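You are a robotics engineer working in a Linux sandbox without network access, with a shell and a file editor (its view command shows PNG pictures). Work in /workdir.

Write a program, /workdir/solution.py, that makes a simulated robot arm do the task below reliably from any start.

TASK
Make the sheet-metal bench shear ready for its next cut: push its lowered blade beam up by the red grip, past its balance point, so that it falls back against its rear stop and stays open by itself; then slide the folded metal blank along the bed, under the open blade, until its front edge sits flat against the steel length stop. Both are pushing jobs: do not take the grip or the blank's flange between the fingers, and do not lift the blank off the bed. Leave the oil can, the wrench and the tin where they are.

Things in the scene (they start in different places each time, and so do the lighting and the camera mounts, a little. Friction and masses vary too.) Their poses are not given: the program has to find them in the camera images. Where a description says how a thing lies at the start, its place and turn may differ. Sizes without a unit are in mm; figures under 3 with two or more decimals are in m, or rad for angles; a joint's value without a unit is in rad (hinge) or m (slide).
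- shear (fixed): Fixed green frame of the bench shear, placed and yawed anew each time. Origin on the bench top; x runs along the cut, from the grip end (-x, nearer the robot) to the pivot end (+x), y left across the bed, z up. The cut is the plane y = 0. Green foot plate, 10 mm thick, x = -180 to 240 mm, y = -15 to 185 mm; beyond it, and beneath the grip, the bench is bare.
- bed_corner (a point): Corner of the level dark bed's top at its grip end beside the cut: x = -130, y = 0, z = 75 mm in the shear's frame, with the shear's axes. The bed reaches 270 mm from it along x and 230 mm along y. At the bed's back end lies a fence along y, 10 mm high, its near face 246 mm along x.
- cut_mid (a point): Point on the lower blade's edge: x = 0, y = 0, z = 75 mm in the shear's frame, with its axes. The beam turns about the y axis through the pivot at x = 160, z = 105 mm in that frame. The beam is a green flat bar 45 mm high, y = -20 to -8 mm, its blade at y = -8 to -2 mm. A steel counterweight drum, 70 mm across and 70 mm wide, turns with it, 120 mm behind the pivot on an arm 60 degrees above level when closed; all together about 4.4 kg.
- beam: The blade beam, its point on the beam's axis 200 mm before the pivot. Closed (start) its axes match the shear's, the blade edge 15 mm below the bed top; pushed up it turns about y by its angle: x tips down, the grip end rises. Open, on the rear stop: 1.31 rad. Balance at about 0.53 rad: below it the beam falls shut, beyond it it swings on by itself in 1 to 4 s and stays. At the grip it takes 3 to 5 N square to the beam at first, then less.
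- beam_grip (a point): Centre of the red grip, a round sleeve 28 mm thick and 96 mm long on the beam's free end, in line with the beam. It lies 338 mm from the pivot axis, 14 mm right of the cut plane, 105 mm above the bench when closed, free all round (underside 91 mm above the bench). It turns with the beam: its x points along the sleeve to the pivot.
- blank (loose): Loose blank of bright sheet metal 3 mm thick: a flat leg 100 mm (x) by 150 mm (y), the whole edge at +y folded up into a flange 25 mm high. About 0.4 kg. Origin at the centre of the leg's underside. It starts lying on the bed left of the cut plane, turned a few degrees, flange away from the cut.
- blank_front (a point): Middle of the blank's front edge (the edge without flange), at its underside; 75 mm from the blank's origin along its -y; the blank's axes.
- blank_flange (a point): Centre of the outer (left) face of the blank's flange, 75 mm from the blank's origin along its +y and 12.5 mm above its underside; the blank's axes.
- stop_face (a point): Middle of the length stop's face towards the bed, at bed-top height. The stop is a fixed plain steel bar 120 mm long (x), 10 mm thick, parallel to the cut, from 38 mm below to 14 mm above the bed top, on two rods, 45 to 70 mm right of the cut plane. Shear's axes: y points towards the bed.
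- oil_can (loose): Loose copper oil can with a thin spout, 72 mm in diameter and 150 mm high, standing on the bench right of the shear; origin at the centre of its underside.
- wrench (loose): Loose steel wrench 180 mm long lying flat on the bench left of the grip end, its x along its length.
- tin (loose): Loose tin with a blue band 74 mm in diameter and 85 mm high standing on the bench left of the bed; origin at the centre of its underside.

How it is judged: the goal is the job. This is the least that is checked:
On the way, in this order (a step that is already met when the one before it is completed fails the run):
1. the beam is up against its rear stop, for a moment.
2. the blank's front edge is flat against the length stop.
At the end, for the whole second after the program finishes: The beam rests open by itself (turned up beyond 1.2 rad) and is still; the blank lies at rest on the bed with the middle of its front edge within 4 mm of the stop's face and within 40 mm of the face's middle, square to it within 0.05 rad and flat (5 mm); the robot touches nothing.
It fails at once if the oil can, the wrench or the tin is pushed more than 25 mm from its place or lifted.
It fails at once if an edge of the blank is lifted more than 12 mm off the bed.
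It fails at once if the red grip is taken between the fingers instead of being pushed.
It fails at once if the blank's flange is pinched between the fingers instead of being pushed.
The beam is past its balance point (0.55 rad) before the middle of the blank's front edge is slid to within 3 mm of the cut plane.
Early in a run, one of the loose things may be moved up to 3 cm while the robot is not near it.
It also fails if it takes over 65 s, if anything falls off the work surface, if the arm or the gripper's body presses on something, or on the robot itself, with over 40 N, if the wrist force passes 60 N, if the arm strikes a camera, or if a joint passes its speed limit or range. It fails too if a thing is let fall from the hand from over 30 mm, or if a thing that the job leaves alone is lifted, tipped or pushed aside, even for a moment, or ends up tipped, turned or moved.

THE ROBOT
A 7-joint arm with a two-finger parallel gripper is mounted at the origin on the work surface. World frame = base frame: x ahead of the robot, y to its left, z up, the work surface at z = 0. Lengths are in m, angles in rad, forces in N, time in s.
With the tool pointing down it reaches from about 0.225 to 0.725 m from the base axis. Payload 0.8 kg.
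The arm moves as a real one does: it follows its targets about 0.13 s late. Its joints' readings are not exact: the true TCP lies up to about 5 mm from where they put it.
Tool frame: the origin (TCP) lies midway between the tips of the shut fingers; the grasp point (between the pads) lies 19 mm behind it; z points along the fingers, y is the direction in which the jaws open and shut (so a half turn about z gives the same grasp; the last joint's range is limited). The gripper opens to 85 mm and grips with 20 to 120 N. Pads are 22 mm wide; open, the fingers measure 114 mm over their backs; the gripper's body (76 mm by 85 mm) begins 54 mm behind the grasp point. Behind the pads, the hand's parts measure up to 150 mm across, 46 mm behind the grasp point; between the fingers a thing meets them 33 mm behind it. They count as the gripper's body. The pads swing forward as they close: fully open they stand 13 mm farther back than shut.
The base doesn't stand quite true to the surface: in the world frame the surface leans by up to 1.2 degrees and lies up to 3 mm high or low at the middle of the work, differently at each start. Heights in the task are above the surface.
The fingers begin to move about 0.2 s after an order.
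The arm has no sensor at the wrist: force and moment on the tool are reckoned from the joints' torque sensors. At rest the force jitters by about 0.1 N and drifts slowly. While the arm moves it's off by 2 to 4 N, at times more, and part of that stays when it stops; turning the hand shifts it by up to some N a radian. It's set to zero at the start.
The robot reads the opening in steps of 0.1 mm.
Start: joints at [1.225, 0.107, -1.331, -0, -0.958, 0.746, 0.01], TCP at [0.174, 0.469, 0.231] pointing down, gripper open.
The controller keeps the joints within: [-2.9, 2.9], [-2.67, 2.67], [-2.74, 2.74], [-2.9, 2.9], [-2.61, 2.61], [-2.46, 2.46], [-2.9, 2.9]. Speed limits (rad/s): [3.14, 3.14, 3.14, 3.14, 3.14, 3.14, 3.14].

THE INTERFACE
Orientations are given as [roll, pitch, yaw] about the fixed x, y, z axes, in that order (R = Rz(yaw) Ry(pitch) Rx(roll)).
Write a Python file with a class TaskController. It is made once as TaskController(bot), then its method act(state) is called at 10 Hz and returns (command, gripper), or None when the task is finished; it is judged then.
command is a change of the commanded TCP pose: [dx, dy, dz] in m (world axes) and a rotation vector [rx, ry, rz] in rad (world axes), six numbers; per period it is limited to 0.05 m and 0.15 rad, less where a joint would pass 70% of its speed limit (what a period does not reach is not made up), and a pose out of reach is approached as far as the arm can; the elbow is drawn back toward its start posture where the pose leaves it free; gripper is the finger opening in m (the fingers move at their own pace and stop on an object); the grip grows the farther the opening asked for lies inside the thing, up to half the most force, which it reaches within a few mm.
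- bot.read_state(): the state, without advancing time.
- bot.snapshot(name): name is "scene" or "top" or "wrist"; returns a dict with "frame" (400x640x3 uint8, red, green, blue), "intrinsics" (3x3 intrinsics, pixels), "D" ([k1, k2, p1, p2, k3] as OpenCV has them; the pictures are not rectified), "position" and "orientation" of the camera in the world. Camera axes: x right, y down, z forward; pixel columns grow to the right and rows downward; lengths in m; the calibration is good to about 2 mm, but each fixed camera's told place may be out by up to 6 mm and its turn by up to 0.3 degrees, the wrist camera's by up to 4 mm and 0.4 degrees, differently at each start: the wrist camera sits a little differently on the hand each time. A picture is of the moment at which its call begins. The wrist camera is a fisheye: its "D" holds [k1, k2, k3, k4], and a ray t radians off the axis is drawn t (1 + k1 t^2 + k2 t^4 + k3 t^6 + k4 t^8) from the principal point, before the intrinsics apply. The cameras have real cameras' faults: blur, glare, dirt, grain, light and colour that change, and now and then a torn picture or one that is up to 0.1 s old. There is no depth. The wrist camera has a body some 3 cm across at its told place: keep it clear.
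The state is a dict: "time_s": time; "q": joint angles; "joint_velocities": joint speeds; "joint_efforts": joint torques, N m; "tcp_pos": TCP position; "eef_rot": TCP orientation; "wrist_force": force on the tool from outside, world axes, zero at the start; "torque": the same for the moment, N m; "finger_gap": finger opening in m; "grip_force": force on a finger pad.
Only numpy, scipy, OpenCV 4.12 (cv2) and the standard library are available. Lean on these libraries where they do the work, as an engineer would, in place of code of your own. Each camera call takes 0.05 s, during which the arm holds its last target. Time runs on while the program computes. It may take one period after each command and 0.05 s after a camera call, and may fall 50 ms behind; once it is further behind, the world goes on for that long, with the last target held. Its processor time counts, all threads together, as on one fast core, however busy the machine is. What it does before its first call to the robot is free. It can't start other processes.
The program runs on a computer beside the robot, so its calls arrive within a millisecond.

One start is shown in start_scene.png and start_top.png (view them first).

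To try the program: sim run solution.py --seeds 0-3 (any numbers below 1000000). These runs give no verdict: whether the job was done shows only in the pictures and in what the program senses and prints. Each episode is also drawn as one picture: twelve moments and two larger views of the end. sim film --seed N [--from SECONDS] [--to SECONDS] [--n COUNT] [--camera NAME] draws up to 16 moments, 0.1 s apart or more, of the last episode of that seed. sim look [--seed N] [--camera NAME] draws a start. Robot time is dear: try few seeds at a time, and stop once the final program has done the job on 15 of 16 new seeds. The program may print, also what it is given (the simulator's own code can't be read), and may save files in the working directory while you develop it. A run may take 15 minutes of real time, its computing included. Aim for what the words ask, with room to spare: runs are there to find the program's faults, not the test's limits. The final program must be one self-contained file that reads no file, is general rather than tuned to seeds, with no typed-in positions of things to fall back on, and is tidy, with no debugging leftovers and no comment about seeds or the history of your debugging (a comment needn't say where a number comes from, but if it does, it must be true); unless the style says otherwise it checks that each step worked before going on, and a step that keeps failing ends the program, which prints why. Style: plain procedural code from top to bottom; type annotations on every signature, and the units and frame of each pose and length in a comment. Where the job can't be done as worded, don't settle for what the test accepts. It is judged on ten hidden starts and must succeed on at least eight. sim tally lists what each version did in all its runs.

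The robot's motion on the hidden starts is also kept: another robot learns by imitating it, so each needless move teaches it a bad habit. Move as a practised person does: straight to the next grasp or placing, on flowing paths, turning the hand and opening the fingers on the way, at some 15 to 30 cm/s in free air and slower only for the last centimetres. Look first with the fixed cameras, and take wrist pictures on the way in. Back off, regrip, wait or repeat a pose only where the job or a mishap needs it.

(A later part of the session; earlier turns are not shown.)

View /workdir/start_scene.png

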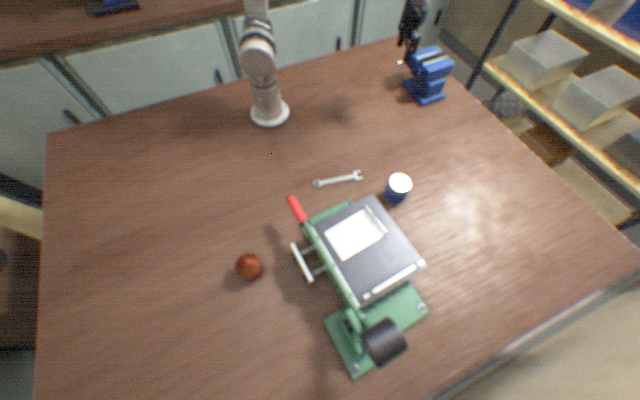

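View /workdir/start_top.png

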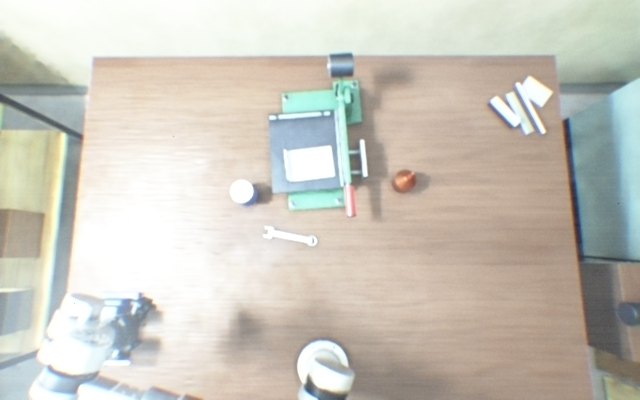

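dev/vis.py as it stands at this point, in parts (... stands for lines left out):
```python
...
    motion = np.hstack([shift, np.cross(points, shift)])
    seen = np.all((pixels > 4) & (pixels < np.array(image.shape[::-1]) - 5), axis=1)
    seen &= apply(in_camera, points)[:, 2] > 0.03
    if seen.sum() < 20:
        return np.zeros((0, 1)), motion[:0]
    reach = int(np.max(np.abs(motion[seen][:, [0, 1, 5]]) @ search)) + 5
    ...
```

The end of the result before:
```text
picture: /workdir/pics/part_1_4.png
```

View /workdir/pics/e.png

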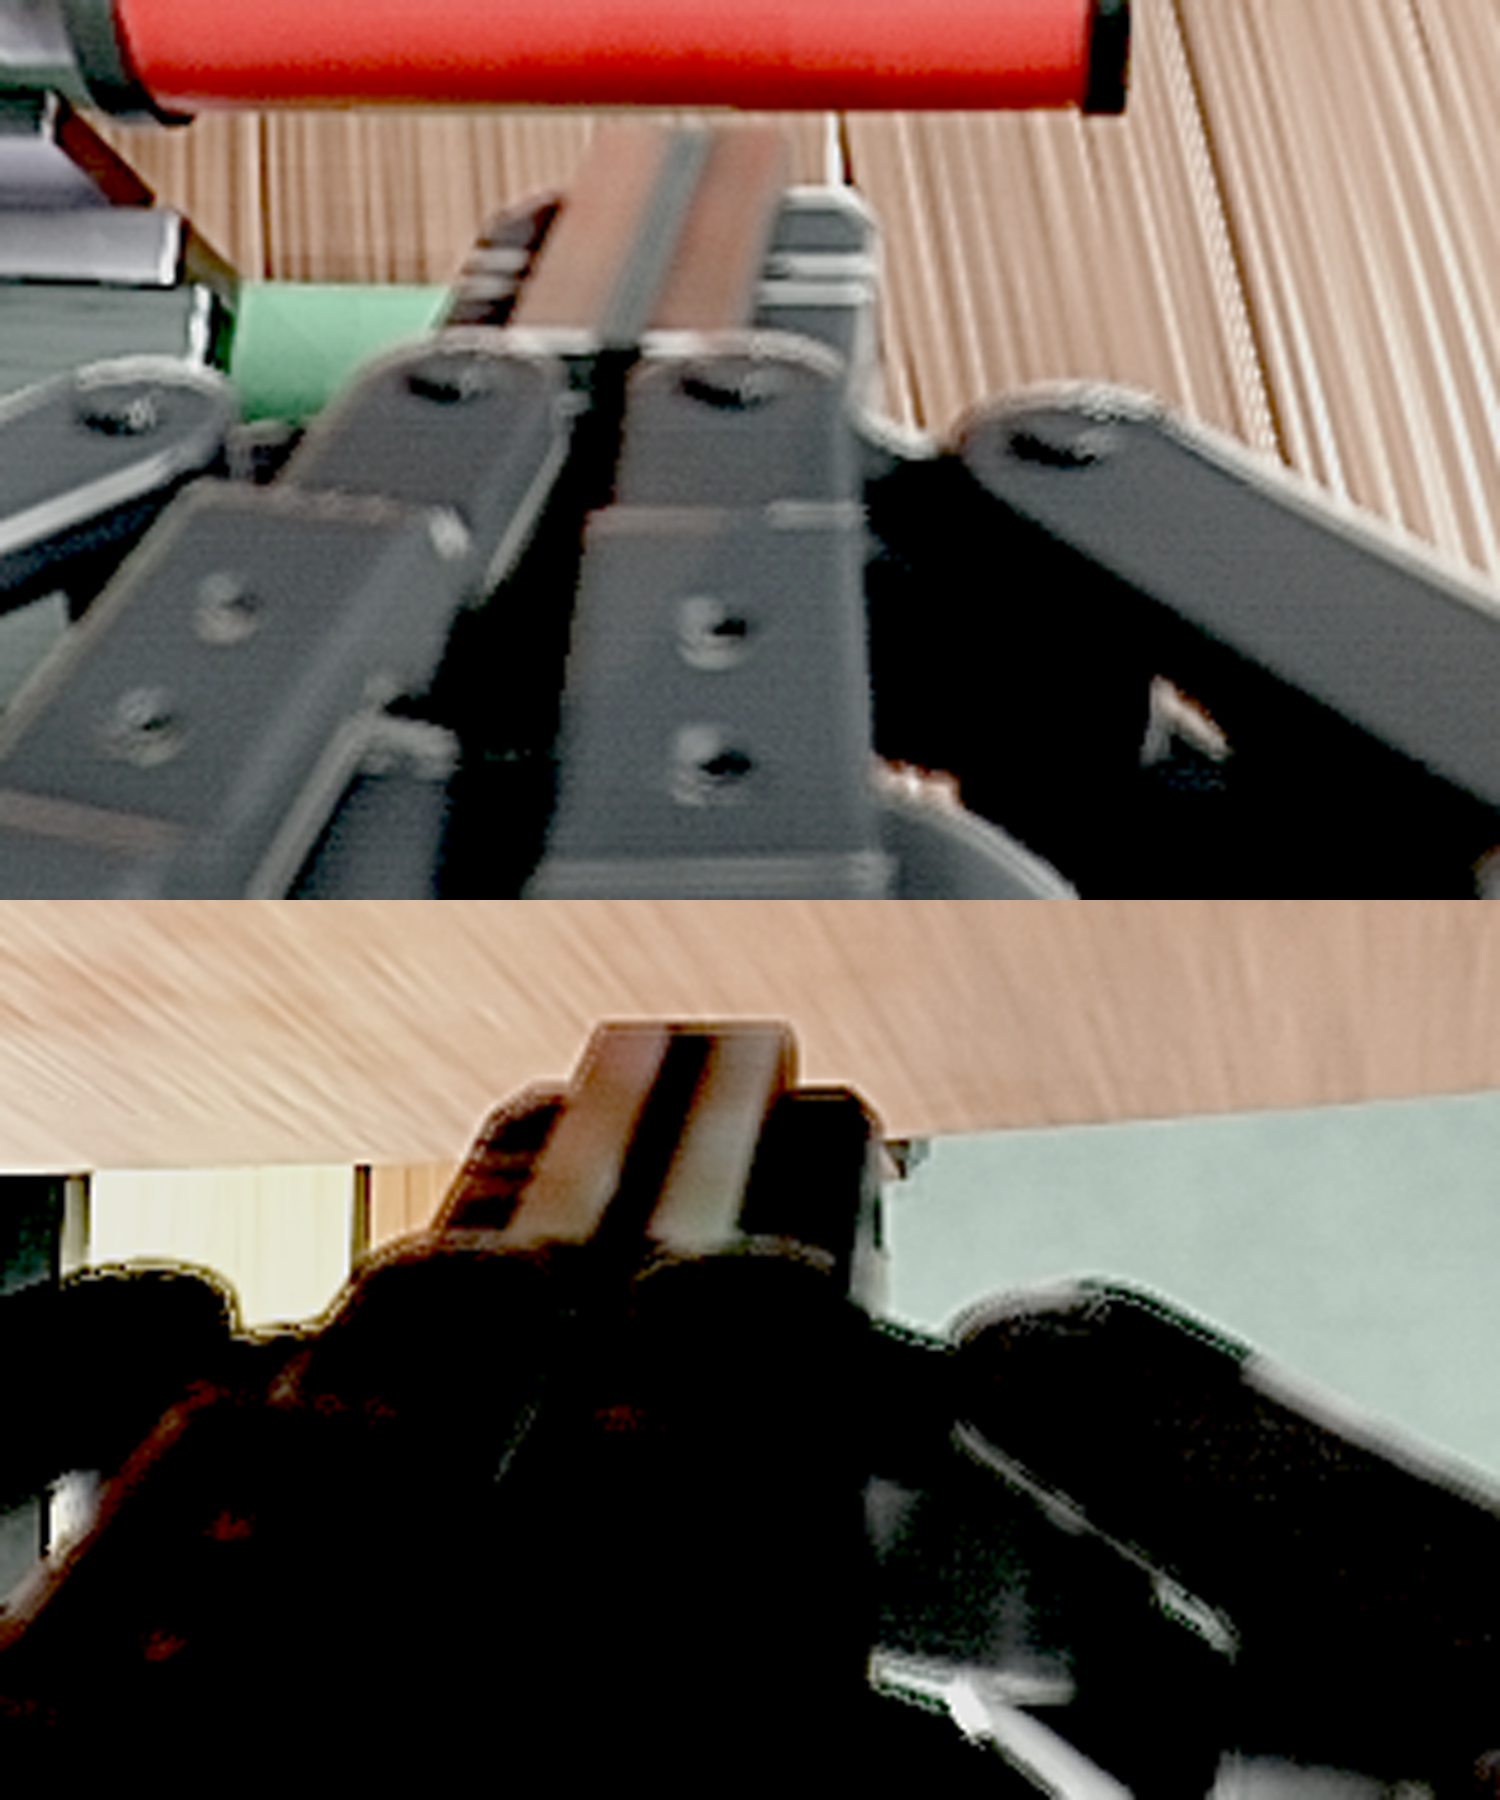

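```bash
cd /workdir; cp solution.py dev/v1_spread.py; python3 - <<'E'
s=open('solution.py').read()
def between(a,b,new):
    global s
    i=s.index(a); j=s.index(b,i); s=s[:i]+new+s[j:]
between("PAD_HALF_WIDTH =","# Weights on red",'''FINGER_SIDE, FINGER_BACK = 0.013, 0.014  # m from the tool's z to the shut fingers' flank and back
FREE_SPEED, ACCELERATION = 0.27, 0.6  # m/s, m/s^2
TURN_RADIUS = 0.21  # m of path that one rad of turning counts as
FORCE_LIMIT = 30.0  # N, more than any part of the job needs

# Lifting the grip on the flank of one finger.
LIFT_TILT, LIFT_SWING, LIFT_ROLL = 0.95, 0.2, 0.3  # rad: from the vertical, toward the pivot, about the fingers
LIFT_OVERLAP = 0.024  # m, the fingertips beyond the point of contact, along the fingers
LIFT_CLEARANCE = 0.016  # m, below the height of contact while the fingers slip under
LIFT_SPEED = 0.2  # m/s
RELEASE_ANGLE = 0.78  # rad, well past the balance at 0.53

# Pushing the flange with the back of one finger.
PUSH_HEIGHT = 0.009  # m, the fingertips above the bed
PUSH_CLEARANCE = 0.014  # m, behind the flange while the fingers come down
PUSH_SPEED = 0.1  # m/s
PUSH_DRIFT = 0.05  # m sideways per m forward that the blank follows without turning
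SEAT_RANGE = 0.009  # m, the slow stretch before where the stop is expected
SEAT_SPEED, SEAT_FORCE = 0.02, 5.0  # m/s; N above the force of sliding

''')
s=s.replace('''    gap: float  # commanded finger gap, m
''','')
between("def lifting_pose","# ---------------------------------------------------------------- pictures",'''def lifting_pose(angle: float) -> Array:
    """The tool's pose in the shear frame with a finger under the grip at this beam angle (rad).

    The fingers slope down from the left and keep that direction for the whole lift.
    """
    tool = (pose(rotvec=(-LIFT_TILT, 0, 0)) @ pointing_down(np.pi / 2)
            @ pose(rotvec=(-LIFT_SWING, 0, 0)) @ pose(rotvec=(0, 0, LIFT_ROLL)))
    fingers, beam = tool[:3, 2], beam_pose(angle)
    below = np.cross(beam[:3, 0], fingers)
    tool[:3, 3] = (apply(beam, (-GRIP_REACH, 0, 0)) + LIFT_OVERLAP * fingers
                   + (GRIP_RADIUS + FINGER_SIDE) * below / norm(below))
    return tool


def pushing_pose(clearance: float) -> Array:
    """The tool's pose in the blank frame with a finger's back this far (m) behind the flange."""
    return pose((0, BLANK_HALF_Y + FINGER_BACK + clearance, PUSH_HEIGHT)) @ pointing_down(0.0)


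''')
s=s.replace('''def stop_outline(''','''def blank_half_outline(eye: Array) -> Array:
    """The blank's edges that the hand behind its flange leaves in the wrist camera's view (m, blank frame)."""
    rows = blank_outline(eye)
    return rows[rows[:, 0] > 0]


def stop_outline(''').replace("seen.sum() < 30","seen.sum() < 20")
s=s.replace("turn]), arm.gap","turn]), 0.0").replace('''    """Spend one period going to a TCP pose (world frame), and check''','''    """Spend one period going to a TCP pose (world frame), fingers shut, and check''').replace("pointing_down(START_YAW), 0.0)","pointing_down(START_YAW))")
between("def see_blank","def reach_behind_blank","")
s=s.replace('''def rough_shear(''','''def see_blank(view: View, outline: Outline, guess: Array, search: ArrayLike) -> tuple[Array, float]:
    """The blank's pose and how well it fits, from a guess (both world frame); search as for fit_outline."""
    return fit_outline(view, BRIGHT, outline, guess, search, (0.1, 0.1, 0.004, 0.002, 0.002, 0.3))


def see_stop(view: View, guess: Array, search: ArrayLike) -> tuple[Array, float]:
    """The stop's pose and how well it fits, from a guess (both world frame); search as for fit_outline."""
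    return fit_outline(view, BRIGHT, stop_outline, guess, search, (0.1, 0.1, 1e-4, 1e-4, 1e-4, 1e-4))


def rough_shear(''')
between("def survey","class TaskController",'''def survey(arm: Arm) -> tuple[Array, Array, Array]:
    """Look with the fixed cameras: the shear's pose (world frame), the stop's and the blank's (shear frame)."""
    for _ in range(3):
        views = [arm.bot.snapshot(name) for name in FIXED_CAMERAS]
        rough = rough_shear(views)
        shears, stops, blanks = [], [], []
        for view in views:
            shear, fit = fit_outline(view, GREEN, shear_outline, rough, (0.03, 0.027, 0.1),
                                     (0.03, 0.03, 0.002, 0.005, 0.005, 0.2))
            print("dbg survey", round(fit, 2), np.round(shear[:3, 3], 3), np.round(rotvec_of(shear), 3))
            if fit < 0.6:
                continue
            shears.append(shear)
            stop, fit = see_stop(view, shear @ pose((0, np.mean(STOP_RANGE_Y), BED_TOP)), (0.07, 0.016, 0))
            if fit < 0.7:
                continue
            stops.append(inv(shear) @ stop)
            before_stop = shear @ pose((stops[-1][0, 3], np.mean(BED_Y), BED_TOP))
            blank, fit = see_blank(view, blank_outline, before_stop, (0.05, 0.04, 0.15))
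            print("dbg   ", round(fit, 2), np.round(stops[-1][:3, 3] * 1e3, 1), np.round((inv(shear) @ blank)[:3, 3] * 1e3, 1))
            if fit > 0.4:
                blanks.append((fit, inv(shear) @ blank))
        if blanks:
            return median_pose(shears), median_pose(stops), max(blanks, key=lambda each: each[0])[1]
    raise StepFailed("the fixed cameras do not show the shear with its stop and the blank")


def reach_under_grip(arm: Arm, shear: Array) -> Generator[Command, None, Array]:
    """Slip the fingers under the grip. Takes the shear's pose (world frame) and returns it refined."""
    start = inv(shear) @ arm.target  # shear frame, as are the path's poses
    under = pose((0, 0, -LIFT_CLEARANCE)) @ lifting_pose(0.0)
    arrive = -0.2 * under[:3, 2]
    leave = 0.3 * (under[:3, 3] + arrive - start[:3, 3]) * (1, 1, 0)
    sightings, pictures_at = [shear], [0.19, 0.13, 0.07]  # m of the way still to go
    for waypoint in paced(curve(start, under, leave, arrive, turned_by=0.8), 0.0, FREE_SPEED, 0.02):
        if pictures_at and norm(waypoint[:3, 3] - under[:3, 3]) < pictures_at[0]:
            pictures_at.pop(0)
            seen, fit = fit_outline(arm.bot.snapshot("wrist"), GREEN, shear_outline, sightings[0],
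                                    (0.022, 0.022, 0), (0.02, 0.02, 0.005, 0.005, 0.005, 0.01))
            print("dbg shear", round(fit, 2), np.round((inv(sightings[0]) @ seen)[:3, 3] * 1e3, 1))
            if fit > 0.5:
                sightings.append(seen)
        shear = blend(shear, median_pose(sightings), 0.5)
        yield from move(arm, shear @ waypoint)
    return shear


def lift_beam(arm: Arm, shear: Array) -> Generator[Command, None, None]:
    """Rise to the grip and push it round the pivot, past the balance. shear: pose in the world frame."""
    arc = [lifting_pose(angle) for angle in np.linspace(0, RELEASE_ANGLE, 41)]  # shear frame
    rise = paced(curve(inv(shear) @ arm.target, arc[0]), 0.04, 0.06, 0.06)
    for waypoint in rise + paced(arc, 0.06, LIFT_SPEED, 0.05):
        yield from move(arm, shear @ waypoint)


def reach_behind_blank(arm: Arm, blank: Array, stop: Array) -> Generator[Command, None, tuple[Array, Array]]:
    """Come down behind the flange. Takes the blank's and the stop's poses (world frame) and
    returns them as the wrist camera saw them on the way."""
    path = curve(inv(blank) @ arm.target, pushing_pose(PUSH_CLEARANCE), (0, 0.11, 0), (0, 0.01, 0.15),
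                 turned_by=0.75)  # blank frame
    blanks, stops = [], [stop]
    for waypoint in paced(path, 0.05, FREE_SPEED, 0.03):
        if 0.07 < waypoint[2, 3] < 0.2 and len(blanks) < 3:
            view = arm.bot.snapshot("wrist")
            seen, fit = see_blank(view, blank_outline, blank, (0.04, 0.04, 0.1))
            print("dbg blank", round(fit, 2), np.round((inv(stop) @ seen)[:3, 3] * 1e3, 1), np.round(rotvec_of(inv(stop) @ seen), 3), np.round(waypoint[:3, 3] * 1e3))
            if fit > 0.6:
                blanks.append(seen)
                level = stop @ pose((0, 0, (inv(stop) @ seen)[2, 3]))
                seen, fit = see_stop(view, level, (0.013, 0.01, 0))
                print("dbg stop", round(fit, 2), np.round((inv(stop) @ seen)[:3, 3] * 1e3, 1))
                if fit > 0.7:
                    stops.append(seen)
        if blanks:
            blank = blend(blank, median_pose(blanks), 0.5)
        elif waypoint[2, 3] < 0.07:
            raise StepFailed("the wrist camera does not show the blank")
        yield from move(arm, blank @ waypoint)
    return blank, median_pose(stops)


def beam_opens(arm: Arm, shear: Array) -> Generator[Command, None, bool]:
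    """Whether the beam swings to its rear stop; waits while it is on its way. shear: world frame."""
    deadline = arm.state["time_s"] + 4.0
    while arm.state["time_s"] < deadline:
        for name in reversed(FIXED_CAMERAS):
            angle, clarity = beam_angle(arm.bot.snapshot(name), shear)
            print("dbg beam", name, angle, round(clarity, 2))
            if clarity > 0.08 and angle > OPEN_ANGLE - 0.12:
                return True
            if clarity > 0.15 and angle < 0.3:
                return False
        yield from move(arm, arm.target)
    raise StepFailed("the beam is seen neither open nor shut")


def push_to_stop(arm: Arm, blank: Array, stop: Array) -> Generator[Command, None, None]:
    """Slide the blank to the stop and feel it seat. blank and stop are poses in the world frame."""
    behind_front = pose((0, BLANK_HALF_Y, 0)) @ pushing_pose(0.0)  # the tool, from the front edge's middle
    front = inv(stop) @ blank @ pose((0, -BLANK_HALF_Y, 0))  # stop frame, as are the poses below
    distance = max(front[1, 3] - SEAT_RANGE, 0.0)
    unsteered = front[0, 3] + 0.5 * rotvec_of(front)[2] * distance
    aside = np.clip(0.0, unsteered - PUSH_DRIFT * distance, unsteered + PUSH_DRIFT * distance)
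    near = pose((aside, SEAT_RANGE, front[2, 3]))
    slide = [each @ behind_front for each in curve(front, near)]
    waypoints = (paced(curve(inv(stop) @ arm.target, slide[0]), 0.03, 0.05, 0.05)
                 + paced(slide, 0.05, PUSH_SPEED, SEAT_SPEED))
    for index, waypoint in enumerate(waypoints):
        if index % 3 == 1:
            seen, fit = see_blank(arm.bot.snapshot("wrist"), blank_half_outline, pose(arm.state["tcp_pos"] - arm.target[:3, 3]) @ arm.target @ inv(pushing_pose(0.0)), (0.01, 0.016, 0.1))
            print("dbg push", round(fit, 2), np.round((inv(stop) @ seen)[:3, 3] * 1e3, 1), np.round(rotvec_of(inv(stop) @ seen)[2], 3), np.round(apply(inv(seen), arm.state["tcp_pos"]) * 1e3, 1))
        yield from move(arm, stop @ waypoint)

    forces, stride = [], SEAT_SPEED * PERIOD  # N and m along the stop's y
    for travel in np.arange(stride, 3 * SEAT_RANGE, stride):
        before = arm.state["tcp_pos"]
        yield from move(arm, stop @ pose((0, -travel, 0)) @ slide[-1])
        forces.append(arm.state["wrist_force"] @ stop[:3, 1])
        stalled = (before - arm.state["tcp_pos"]) @ stop[:3, 1] < 0.3 * stride
        if stalled and forces[-1] > np.percentile(forces, 25) + SEAT_FORCE:
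            print("dbg seat", np.round(forces, 1), (apply(inv(stop), arm.state["tcp_pos"]) - slide[-1][:3, 3])[1] + SEAT_RANGE)
            return
    raise StepFailed("the blank does not meet the stop")


def withdraw(arm: Arm, shear: Array, height: float) -> Generator[Command, None, None]:
    """Back away from the flange and rise by a height (m). shear: pose in the world frame."""
    start = inv(shear) @ arm.target  # shear frame
    path = curve(start, pose((0, 0.025, height)) @ start, (0, 0.025, 0), (0, 0, -0.7 * height))
    for waypoint in paced(path, 0.04, FREE_SPEED, 0.0):
        yield from move(arm, shear @ waypoint)


def job(arm: Arm) -> Generator[Command, None, None]:
    """The whole job, one command a period."""
    shear, stop_on_shear, blank_on_shear = survey(arm)
    shear = yield from reach_under_grip(arm, shear)
    yield from lift_beam(arm, shear)
    blank, stop = yield from reach_behind_blank(arm, shear @ blank_on_shear, shear @ stop_on_shear)
    assert (yield from beam_opens(arm, shear))
    yield from push_to_stop(arm, blank, stop)
    yield from withdraw(arm, shear, 0.08)
    yield from move(arm, arm.target)
    view = arm.bot.snapshot("wrist")
    seen, fit = see_blank(view, blank_half_outline, stop @ pose((0, BLANK_HALF_Y, 0)), (0.04, 0.02, 0.1))
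    print("dbg end", fit, np.round(apply(inv(stop) @ seen, (0, -BLANK_HALF_Y, 0)) * 1e3, 1), np.round(rotvec_of(inv(stop) @ seen), 3))


''')
open('solution.py','w').write(s)
E
python3 -c "
from solution import *
np.set_printoptions(precision=3,suppress=True)
for a in (0,.4,.78): print(lifting_pose(a))"; sh dev/go.sh 3; python3 dev/show.py 1; python3 dev/pv.py 1
```

View /workdir/pics/e.png

```text
[[ 0.29   0.936  0.199 -0.173]
 [ 0.603 -0.018 -0.797 -0.017]
 [-0.743  0.351 -0.57   0.069]
 [ 0.     0.     0.     1.   ]]
[[ 0.29   0.936  0.199 -0.156]
 [ 0.603 -0.018 -0.797 -0.02 ]
 [-0.743  0.351 -0.57   0.201]
 [ 0.     0.     0.     1.   ]]
[[ 0.29   0.936  0.199 -0.094]
 [ 0.603 -0.018 -0.797 -0.025]
 [-0.743  0.351 -0.57   0.311]
 [ 0.     0.     0.     1.   ]]
seed 3: ran (12.05 s)
  peaks (forces smoothed over 0.04 s; joint_speed as a share of its limit): {'wrist_N': 8.92, 'joint_speed': 0.32}
  printed:
    dbg survey 0.87 [ 0.67  -0.116  0.001] [ 0.001 -0.001  0.067]
    dbg    1.0 [-40.1 -60.   75. ] [-37.5  99.9  76.5]
    dbg survey 0.96 [ 0.673 -0.112  0.001] [0.001 0.001 0.069]
    dbg    1.0 [-43.1 -60.6  75. ] [-38.   97.6  77.7]
    dbg shear 0.79 [-0.2 -8.1 -5.6]
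    dbg shear 0.75 [-1.1 -5.7 -5.1]
    dbg shear 0.64 [-2.3  9.5  2.4]
    dbg blank 0.84 [  2.  138.9   1.5] [-0.    -0.    -0.012] [-36.   5. 199.]
    dbg stop 0.96 [-2.1  4.1  1.5]
    dbg blank 1.0 [  1.9 162.5   2.4] [-0.    -0.    -0.012] [-33.  17. 191.]
    dbg stop 1.0 [-2.3  4.2  2.4]
    dbg blank 1.0 [  1.7 161.8   1.8] [-0.   -0.   -0.01] [-30.  29. 182.]
    dbg stop 1.0 [-2.2  3.3  1.8]
    dbg beam scene 1.32 0.42
    dbg push 1.0 [  3.4 157.1   1. ] -0.003 [  0.6 103.6   9. ]
    dbg push 1.0 [  3.2 157.2  -0.7] -0.004 [ 1.5 89.7  9.6]
    dbg push 0.97 [  1.5 132.3  -0.8] -0.004 [ 1.4 87.4 10. ]
    dbg push 0.97 [ -0.2 101.8  -1. ] -0.0 [ 1.4 87.4 10.3]
    dbg seat [1.2 0.7 1.3 0.2 0.2 0.8 0.2 2.2 5.  7.3] -0.004368036983530341
    dbg end 0.9210526315789473 [ -1.8 -17.8   2.1] [-0.    -0.    -0.004]
    rec 1
seed 3 drawn, picture: /workdir/pics/film_11_3.png
1 run
0.00 [172.  463.9 225.5] [ 5.1 -0.1  5.4] v0.00 [0. 0. 0.] g85 0.0 cpu0.30 [ 1.2  0.1 -1.3  0.  -1.   0.7  0. ]
0.20 [172.  463.7 225.7] [ 8.2 -5.2  5.2] v0.00 [-1.   0.1 -0.1] g85 0.0 cpu0.00 [ 1.2  0.1 -1.3  0.  -1.   0.7  0. ]
0.30 [175.1 461.9 228.3] [ 12.9 -16.2   2.2] v0.04 [-0.6  0.5 -1.2] g85 0.0 cpu0.00 [ 1.2  0.1 -1.3  0.  -1.   0.7  0. ]
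0.40 [179.2 457.4 230. ] [ 19.7 -29.8  -0.5] v0.06 [-1.   0.9 -1.1] g73 0.0 cpu0.00 [ 1.2  0.1 -1.4 -0.  -1.   0.7 -0. ]
0.50 [186.8 445.6 230. ] [ 25.3 -39.9  -2.3] v0.14 [-1.2 -1.2 -0.9] g59 0.0 cpu0.00 [ 1.2  0.1 -1.4 -0.  -1.   0.7 -0. ]
0.60 [198.  429.3 229.7] [ 27.9 -46.8  -4.4] v0.20 [-1.5  0.3 -2. ] g44 0.0 cpu0.00 [ 1.2  0.1 -1.4 -0.  -1.   0.7 -0.1]
0.70 [211.  408.6 228.4] [ 28.6 -49.1  -6. ] v0.24 [-0.  -0.3 -0.9] g28 0.0 cpu0.00 [ 1.1  0.  -1.4 -0.  -1.   0.7 -0.1]
0.80 [224.6 386.1 226.1] [ 28.7 -49.7  -6.9] v0.26 [-0.3  0.1 -1.2] g12 0.0 cpu0.00 [ 1.1  0.  -1.4 -0.1 -1.   0.8 -0.1]
0.90 [238.3 363.4 223.3] [ 28.6 -50.1  -7.8] v0.27 [-0.7  0.5 -2.2] g0 0.0 cpu0.00 [ 1.1  0.  -1.4 -0.1 -1.   0.8 -0.2]
1.00 [251.9 340.6 220.9] [ 28.4 -50.3  -9.3] v0.27 [-0.9 -0.2 -1.5] g0 0.0 cpu0.00 [ 1.1  0.  -1.4 -0.1 -1.1  0.8 -0.2]
1.10 [265.5 318.  217.4] [ 28.2 -50.8 -10.2] v0.27 [-1.   0.5 -0.5] g0 0.0 cpu0.00 [ 1.1  0.  -1.4 -0.2 -1.1  0.8 -0.2]
1.20 [278.9 295.  213.2] [ 28.1 -50.9 -10.7] v0.27 [-2.2 -0.4 -1.9] g0 0.0 cpu0.00 [ 1.1  0.  -1.5 -0.2 -1.1  0.8 -0.3]
1.30 [292.3 272.3 208.8] [ 27.8 -51.2 -11.2] v0.27 [-0.3  1.3 -1.5] g0 0.0 cpu0.00 [ 1.   0.1 -1.5 -0.3 -1.1  0.8 -0.3]
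1.40 [305.4 249.3 204. ] [ 27.7 -51.2 -11.8] v0.27 [-0.3  0.2 -1.3] g0 0.0 cpu0.00 [ 1.   0.1 -1.5 -0.3 -1.1  0.8 -0.3]
1.50 [318.3 226.1 199. ] [ 27.7 -51.1 -12.4] v0.27 [-1.6 -0.4 -0.8] g0 0.0 cpu0.00 [ 1.   0.1 -1.5 -0.4 -1.1  0.8 -0.4]
1.60 [331.4 203.3 193.5] [ 27.4 -51.3 -13. ] v0.27 [-0.8 -1.  -1.3] g0 0.0 cpu0.00 [ 1.   0.1 -1.6 -0.4 -1.1  0.8 -0.4]
1.70 [344.4 180.5 187.6] [ 27.  -51.5 -13.5] v0.27 [-1.6  0.1 -1. ] g0 0.0 cpu0.00 [ 1.   0.1 -1.6 -0.5 -1.1  0.8 -0.4]
1.80 [357.1 157.4 181.6] [ 26.8 -51.4 -14.3] v0.27 [-0.7 -0.5 -1.8] g0 0.0 cpu0.00 [ 1.   0.1 -1.6 -0.5 -1.1  0.8 -0.4]
1.90 [369.4 133.9 175.3] [ 26.8 -50.9 -15.1] v0.27 [-1.4  0.  -1.6] g0 0.0 cpu0.00 [ 1.   0.1 -1.7 -0.6 -1.1  0.7 -0.4]
2.00 [382.  111.2 168.4] [ 26.1 -51.1 -15.9] v0.27 [-0.9 -0.3 -1.1] g0 0.0 cpu0.00 [ 0.9  0.1 -1.7 -0.6 -1.1  0.7 -0.5]
2.10 [394.4  88.3 161.2] [ 25.5 -51.2 -16.8] v0.27 [-2.  -0.5 -2.2] g0 0.0 cpu0.00 [ 0.9  0.1 -1.7 -0.7 -1.1  0.7 -0.5]
2.20 [406.6  65.5 153.6] [ 24.9 -51.2 -17.7] v0.27 [-2.   1.7 -2.2] g0 0.0 cpu0.00 [ 0.9  0.1 -1.8 -0.7 -1.1  0.7 -0.5]
2.30 [418.6  42.7 145.5] [ 24.4 -52.6 -20.3] v0.27 [-1.4  0.1 -1.3] g0 0.0 cpu0.01 [ 0.8  0.2 -1.8 -0.7 -1.1  0.6 -0.5]
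2.45 [430.9  14.5 135.1] [ 23.  -47.9 -20.4] v0.22 [-2.3  0.5 -2.6] g0 0.0 cpu0.00 [ 0.8  0.2 -1.8 -0.8 -1.   0.6 -0.5]
2.55 [443.7  -3.8 127.4] [ 20.6 -52.9 -24.7] v0.24 [-0.3  0.2 -0.4] g0 0.0 cpu0.03 [ 0.8  0.2 -1.9 -0.8 -1.   0.6 -0.5]
2.70 [453.5 -32.8 114.1] [ 20.6 -46.8 -23.6] v0.22 [-3.5  0.  -2.6] g0 0.0 cpu0.00 [ 0.7  0.2 -1.9 -0.9 -1.   0.5 -0.5]
2.80 [465.7 -50.8 105.2] [ 17.1 -49.6 -25.8] v0.23 [-0.6 -1.2 -0.4] g0 0.0 cpu0.03 [ 0.6  0.2 -1.9 -0.9 -1.   0.5 -0.5]
2.95 [473.5 -79.1  90.5] [ 16.4 -39.3 -21.7] v0.22 [-3.   0.7 -2. ] g0 0.0 cpu0.00 [ 0.6  0.2 -1.9 -0.9 -1.   0.5 -0.5]
3.05 [484.4 -94.8  82.2] [ 10.3 -37.1 -22.1] v0.21 [-0.2  0.5 -0.1] g0 0.0 cpu0.00 [ 0.5  0.3 -1.9 -1.  -0.9  0.4 -0.5]
3.15 [ 489.6 -113.6   71.1] [  7.3 -24.7 -15.5] v0.22 [-0.5 -0.5 -1. ] g0 0.0 cpu0.00 [ 0.5  0.3 -1.9 -1.  -0.9  0.4 -0.5]
3.25 [ 494.4 -127.8   62.4] [  4.5 -16.7 -11. ] v0.17 [-0.3 -1.6 -2.3] g0 0.0 cpu0.00 [ 0.5  0.3 -1.9 -1.  -0.9  0.4 -0.5]
3.35 [ 497.1 -136.3   56.9] [ 1.8 -8.1 -0.5] v0.11 [-1.2  0.1 -2.2] g0 0.0 cpu0.04 [ 0.4  0.3 -1.9 -1.  -0.9  0.4 -0.5]
3.45 [ 498.7 -142.3   53.2] [ 0.2 -2.2  8.7] v0.07 [-0.  -0.9 -2.2] g0 0.0 cpu0.00 [ 0.4  0.3 -2.  -1.  -0.9  0.4 -0.5]
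3.55 [ 499.  -143.6   54.8] [-0.1 -0.8 12.5] v0.02 [-0.8 -0.2 -2.4] g0 0.0 cpu0.00 [ 0.4  0.3 -2.  -1.  -0.9  0.4 -0.5]
3.65 [ 500.6 -143.6   60.9] [-2.2 -1.  15.5] v0.06 [-1.2 -1.3 -2.7] g0 0.0 cpu0.00 [ 0.4  0.3 -2.  -1.  -0.9  0.4 -0.5]
3.75 [ 499.5 -144.4   66.8] [-1.4 -0.4 24.1] v0.06 [-0.3 -0.3 -4. ] g-0 0.8 cpu0.00 [ 0.4  0.3 -2.  -1.  -0.9  0.4 -0.5]
3.85 [ 498.9 -143.1   72.2] [-0.1 -1.9 37.9] v0.06 [-0.  -0.4 -9.9] g0 1.9 cpu0.00 [ 0.4  0.3 -2.  -1.  -0.9  0.4 -0.5]
3.95 [ 498.7 -143.4   86.9] [ 1.9 -1.9 42.9] v0.15 [ 1.1  2.7 -7.4] g-0 2.2 cpu0.00 [ 0.4  0.2 -2.  -1.  -0.9  0.4 -0.6]
4.05 [ 499.3 -143.5  104.5] [ 4.2 -2.  44.7] v0.18 [-0.5  1.4 -7.4] g-0 2.3 cpu0.00 [ 0.4  0.2 -1.9 -1.  -0.9  0.4 -0.6]
4.15 [ 501.  -143.5  124.5] [ 6.4 -2.2 44.1] v0.20 [ 0.3  1.4 -7.3] g-0 2.2 cpu0.00 [ 0.4  0.2 -1.9 -1.  -0.9  0.4 -0.6]
4.25 [ 503.9 -143.5  144.3] [ 8.7 -2.5 43.3] v0.20 [ 1.1  2.1 -6.4] g0 1.9 cpu0.00 [ 0.4  0.1 -1.9 -1.  -0.9  0.4 -0.7]
4.35 [ 507.8 -143.4  163.6] [11.1 -2.7 42.7] v0.20 [ 0.1  1.4 -6.2] g0 1.9 cpu0.00 [ 0.4  0.1 -1.9 -1.  -1.   0.4 -0.7]
4.45 [ 512.9 -143.4  182.5] [13.3 -2.9 42.1] v0.20 [ 0.7  2.3 -5.2] g0 1.8 cpu0.00 [ 0.4  0.1 -1.9 -1.  -1.   0.5 -0.8]
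4.55 [ 518.8 -143.4  201.2] [15.7 -3.1 41.2] v0.20 [ 1.3  2.8 -5.7] g0 1.7 cpu0.00 [ 0.4  0.1 -1.8 -1.  -1.   0.5 -0.8]
4.65 [ 525.2 -143.9  219.6] [18.8 -2.8 40.2] v0.19 [-0.7  4.2 -5.9] g0 1.5 cpu0.00 [ 0.4  0.1 -1.8 -1.  -1.   0.5 -0.8]
4.75 [ 532.  -145.1  238.3] [22.4 -1.8 38.3] v0.20 [ 0.2  1.8 -5.8] g0 1.2 cpu0.00 [ 0.4  0.1 -1.7 -1.  -1.   0.5 -0.9]
4.85 [ 539.1 -147.3  257.5] [26.1  0.3 34.5] v0.21 [-1.2  0.3 -3.5] g0 0.4 cpu0.00 [ 0.4  0.1 -1.7 -1.  -1.   0.5 -0.9]
4.95 [ 548.4 -148.1  274.2] [25.1  0.9 28.5] v0.19 [-1.9 -0.5 -3.5] g0 0.2 cpu0.00 [ 0.4  0.1 -1.6 -1.  -1.   0.6 -0.9]
5.05 [ 558.5 -148.9  289.8] [20.1  1.6 19.1] v0.19 [ 0.7 -0.8 -2.5] g0 0.0 cpu0.00 [ 0.4  0.1 -1.6 -1.  -1.   0.6 -1. ]
5.15 [ 567.  -148.9  301.1] [11.2  9.8  7.7] v0.14 [-0.6 -0.9 -3. ] g0 0.0 cpu0.01 [ 0.4  0.2 -1.5 -1.  -1.   0.6 -1. ]
5.25 [ 572.1 -148.7  307.9] [ 6.  23.7 -0. ] v0.09 [-1.  -0.5 -2.7] g0 0.0 cpu0.00 [ 0.4  0.2 -1.5 -1.  -1.   0.6 -1. ]
5.35 [ 574.1 -142.2  309.3] [ 4.5 36.8 -3.9] v0.07 [-0.6 -2.6 -2.5] g0 0.0 cpu0.00 [ 0.4  0.2 -1.5 -1.  -1.   0.6 -1. ]
5.45 [ 575.  -127.9  307.3] [ 5.1 41.9 -5.9] v0.14 [ 0.2 -2.7 -1.5] g0 0.0 cpu0.00 [ 0.4  0.2 -1.4 -0.9 -1.   0.7 -1. ]
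5.55 [ 576.3 -109.4  304.9] [ 5.6 40.  -8.1] v0.19 [-0.2 -1.6 -1.5] g0 0.0 cpu0.00 [ 0.4  0.2 -1.4 -0.9 -1.   0.7 -0.9]
5.65 [577.5 -90.6 301. ] [ 6.4 35.8 -9.3] v0.19 [ 0.3 -1.  -1.9] g0 0.0 cpu0.00 [ 0.4  0.3 -1.3 -0.8 -1.   0.8 -0.9]
5.75 [579.6 -72.5 296. ] [ 6.5 31.1 -9.9] v0.19 [ 0.2 -1.6 -1.2] g0 0.0 cpu0.00 [ 0.4  0.4 -1.2 -0.8 -0.9  0.8 -0.8]
5.85 [581.3 -57.6 290.6] [  7.1  28.8 -10.6] v0.16 [-0.5 -1.9 -2.1] g0 0.0 cpu0.00 [ 0.4  0.4 -1.1 -0.7 -0.9  0.9 -0.7]
5.95 [583.3 -44.  284.9] [  7.1  16.9 -11.6] v0.15 [ 1.1 -2.2 -1.9] g0 0.0 cpu0.04 [ 0.3  0.4 -1.  -0.6 -0.9  0.9 -0.7]
6.10 [585.7 -30.3 277.5] [  6.8  15.7 -11.5] v0.11 [-0.1 -1.3 -1.2] g0 0.0 cpu0.05 [ 0.3  0.5 -0.9 -0.5 -0.9  1.  -0.6]
6.25 [587.1 -28.3 271.2] [  7.7  31.4 -13.8] v0.04 [ 0.  -3.7  0.1] g0 0.0 cpu0.05 [ 0.3  0.5 -0.9 -0.5 -0.9  1.  -0.5]
6.40 [589.5 -14.9 263.4] [  8.1  33.  -16. ] v0.10 [-1.  -2.9 -0.8] g0 0.0 cpu0.00 [ 0.2  0.5 -0.9 -0.4 -0.9  1.  -0.4]
6.50 [591.4   0.  256.1] [  9.7  32.2 -21.2] v0.17 [ 0.1 -1.  -0.3] g0 0.0 cpu0.00 [ 0.2  0.5 -0.8 -0.3 -0.9  1.  -0.3]
6.60 [594.6  14.7 246.4] [ 10.9  32.9 -29.1] v0.18 [ 0.8 -1.6  0.2] g0 0.0 cpu0.00 [ 0.2  0.5 -0.9 -0.2 -0.9  1.  -0.2]
6.70 [598.5  28.4 234.1] [ 11.8  33.7 -39.5] v0.19 [ 0.3 -2.1 -0.4] g0 0.0 cpu0.00 [ 0.2  0.5 -0.9 -0.2 -0.9  0.9 -0.1]
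6.80 [602.7  42.3 217.9] [ 11.6  30.9 -47.7] v0.22 [-1.2 -2.5 -0.8] g0 0.0 cpu0.00 [ 0.1  0.5 -0.9 -0.1 -0.9  0.9 -0. ]
6.90 [607.   55.5 197.1] [ 10.4  25.2 -52.8] v0.25 [-0.6 -2.1 -0. ] g0 0.0 cpu0.00 [ 0.1  0.5 -1.  -0.  -0.9  0.8  0. ]
7.00 [611.   67.4 174. ] [  8.3  16.9 -53.4] v0.26 [-1.  -2.1  1.5] g0 0.0 cpu0.00 [ 0.1  0.5 -1.  -0.  -0.8  0.8  0.1]
7.10 [614.3  76.3 148.6] [  5.8   9.  -45.9] v0.27 [-0.3 -2.6 -1.1] g0 0.0 cpu0.00 [ 0.1  0.5 -1.  -0.  -0.8  0.8  0.1]
7.20 [615.5  81.3 123.7] [  4.8   3.9 -32. ] v0.25 [ 1.  -1.2 -0.3] g0 0.0 cpu0.00 [ 0.1  0.5 -1.1 -0.  -0.8  0.7  0.1]
7.30 [617.3  83.4 104.8] [  3.2   1.5 -20.7] v0.19 [-1.2 -1.1 -2.2] g0 0.0 cpu0.00 [ 0.1  0.6 -1.1 -0.  -0.8  0.7  0.1]
7.40 [618.8  83.7  93.5] [ 1.8 -3.3 -9.3] v0.11 [-0.5 -1.3 -1. ] g0 0.0 cpu0.03 [ 0.1  0.6 -1.1 -0.  -0.8  0.7  0.1]
7.55 [619.5  84.4  85.1] [ 1.3 -8.8 -0.9] v0.06 [ 0.2 -1.5 -1.6] g0 0.0 cpu0.02 [ 0.1  0.6 -1.1  0.  -0.8  0.7  0.1]
7.70 [621.5  79.9  85.1] [-0.5 -9.  -1. ] v0.03 [ 0.6 -0.6 -0.2] g0 0.0 cpu0.00 [ 0.1  0.6 -1.1  0.  -0.8  0.7  0.1]
7.80 [620.7  76.3  83.8] [  0.3 -13.6   0.3] v0.04 [ 0.1 -0.4 -1.9] g0 0.0 cpu0.00 [ 0.1  0.6 -1.1  0.  -0.8  0.7  0.1]
7.90 [621.1  70.8  83.8] [ -0.2 -18.2   0.3] v0.06 [ 0.  -0.8 -1.6] g0 0.0 cpu0.02 [ 0.1  0.6 -1.1  0.  -0.8  0.7  0.1]
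8.05 [621.1  62.2  84.3] [ -0.4 -19.8  -0.2] v0.06 [ 0.1  0.6 -1. ] g-0 0.4 cpu0.00 [ 0.1  0.6 -1.1  0.  -0.8  0.7  0.1]
8.15 [620.9  54.9  84.3] [ -0.2 -22.8  -0.2] v0.07 [ 0.2  1.  -3.1] g-0 0.4 cpu0.00 [ 0.1  0.6 -1.1  0.  -0.8  0.7  0. ]
8.25 [620.8  43.4  84.2] [ -0.2 -21.5  -0.1] v0.11 [ 0.3  0.1 -2.4] g-0 0.3 cpu0.03 [ 0.1  0.6 -1.1  0.  -0.8  0.7  0. ]
8.40 [620.9  30.8  84.3] [ -0.4 -19.1  -0.3] v0.08 [ 0.4 -1.3 -2.2] g-0 0.3 cpu0.00 [ 0.1  0.6 -1.1  0.  -0.8  0.7  0. ]
8.50 [620.7  24.3  84.3] [ -0.3 -22.4  -0.3] v0.06 [-0.8  1.3 -3.2] g-0 0.4 cpu0.00 [ 0.   0.6 -1.1  0.  -0.8  0.7 -0. ]
8.60 [620.6  12.9  84.3] [ -0.3 -16.3  -0.3] v0.11 [ 0.6  0.5 -2.7] g-0 0.3 cpu0.02 [ 0.   0.6 -1.1  0.  -0.8  0.7 -0. ]
8.75 [620.7   0.8  84.4] [-0.2 -6.2 -0.3] v0.08 [-0.8  0.8 -1.8] g-0 0.2 cpu0.00 [ 0.   0.6 -1.1  0.  -0.8  0.7 -0. ]
8.85 [620.8  -1.9  84.4] [-0.2 -5.4 -0.4] v0.03 [-0.2  1.2 -2.4] g-0 0.4 cpu0.00 [ 0.   0.6 -1.1  0.  -0.8  0.7 -0.1]
8.95 [621.   -5.2  84.4] [-0.3 -4.1 -0.3] v0.03 [ 0.   0.7 -2. ] g-0 0.3 cpu0.00 [-0.   0.6 -1.1  0.  -0.8  0.7 -0.1]
9.05 [620.9  -6.6  84.4] [-0.1 -4.7 -0.4] v0.01 [-0.2  1.3 -2.9] g-0 0.4 cpu0.00 [-0.   0.6 -1.1  0.  -0.8  0.7 -0.1]
9.15 [620.9  -8.8  84.5] [-0.  -4.5 -0.5] v0.02 [-0.6  0.2 -2. ] g-0 0.3 cpu0.00 [-0.   0.6 -1.1  0.  -0.8  0.7 -0.1]
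9.25 [620.9 -11.1  84.6] [ 0.1 -4.2 -0.6] v0.02 [-0.9  0.2 -1.6] g-0 0.3 cpu0.00 [-0.   0.6 -1.1  0.  -0.8  0.7 -0.1]
9.35 [620.9 -13.2  84.6] [ 0.2 -4.2 -0.6] v0.02 [-1.4  0.7 -2.5] g-0 0.3 cpu0.00 [-0.   0.6 -1.1  0.  -0.8  0.7 -0.1]
9.45 [620.9 -15.2  84.7] [ 0.3 -4.1 -0.7] v0.02 [-1.   0.1 -2.3] g-0 0.3 cpu0.00 [-0.   0.6 -1.1  0.  -0.8  0.7 -0.1]
9.55 [621.5 -16.5  84.7] [-0.1 -4.8 -0.7] v0.01 [ 0.3  2.3 -0.6] g-0 1.4 cpu0.00 [-0.   0.6 -1.1  0.  -0.8  0.7 -0.1]
9.65 [621.4 -16.6  84.7] [ 0.1 -6.7 -0.7] v0.00 [ 0.   5.  -0.2] g-0 2.8 cpu0.00 [-0.   0.6 -1.1  0.  -0.8  0.7 -0.1]
9.75 [621.4 -16.7  84.8] [-0.3  0.7  0.2] v0.00 [-0.   7.3  0.8] g-0 4.0 cpu0.01 [-0.   0.6 -1.1  0.  -0.8  0.7 -0.1]
9.85 [621.4 -16.7  84.7] [-1.  11.4  8.4] v0.00 [-0.2  8.3  0.5] g-0 4.4 cpu0.00 [-0.   0.6 -1.1  0.  -0.8  0.7 -0.1]
9.95 [621.4 -16.4  84.8] [-1.3 16.5 27.8] v0.00 [ 1.3  0.5 -1.2] g-0 0.7 cpu0.00 [-0.   0.6 -1.1  0.  -0.8  0.7 -0.1]
10.05 [617.9 -11.3  89.5] [ 2.1 12.7 45.4] v0.08 [-0.6 -2.3 -4.4] g0 0.0 cpu0.00 [-0.   0.5 -1.1 -0.  -0.8  0.7 -0.1]
10.15 [619.   -2.7 108.1] [ 0.9  4.2 43. ] v0.21 [-0.4 -1.9 -2.5] g0 0.0 cpu0.00 [ 0.   0.5 -1.1 -0.  -0.8  0.7 -0.1]
10.25 [622.1  -1.  133. ] [-2.1  2.6 27.4] v0.25 [-0.4 -2.8 -2.3] g0 0.0 cpu0.00 [ 0.   0.5 -1.1 -0.  -0.8  0.8 -0.1]
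10.35 [622.4  -0.3 150.9] [-2.5  1.8 13.1] v0.18 [-0.4 -2.1 -2.1] g0 0.0 cpu0.00 [ 0.   0.5 -1.1 -0.  -0.8  0.8 -0. ]
10.45 [621.    0.2 159.7] [-1.1  1.3  4.4] v0.09 [-1.5 -1.  -1.8] g0 0.0 cpu0.00 [ 0.   0.5 -1.   0.  -0.8  0.8 -0. ]
10.55 [620.3   0.5 163.1] [-0.4  1.   0.9] v0.04 [-0.2 -1.  -2.1] g0 0.0 cpu0.02 [ 0.   0.5 -1.   0.  -0.8  0.8 -0. ]
```

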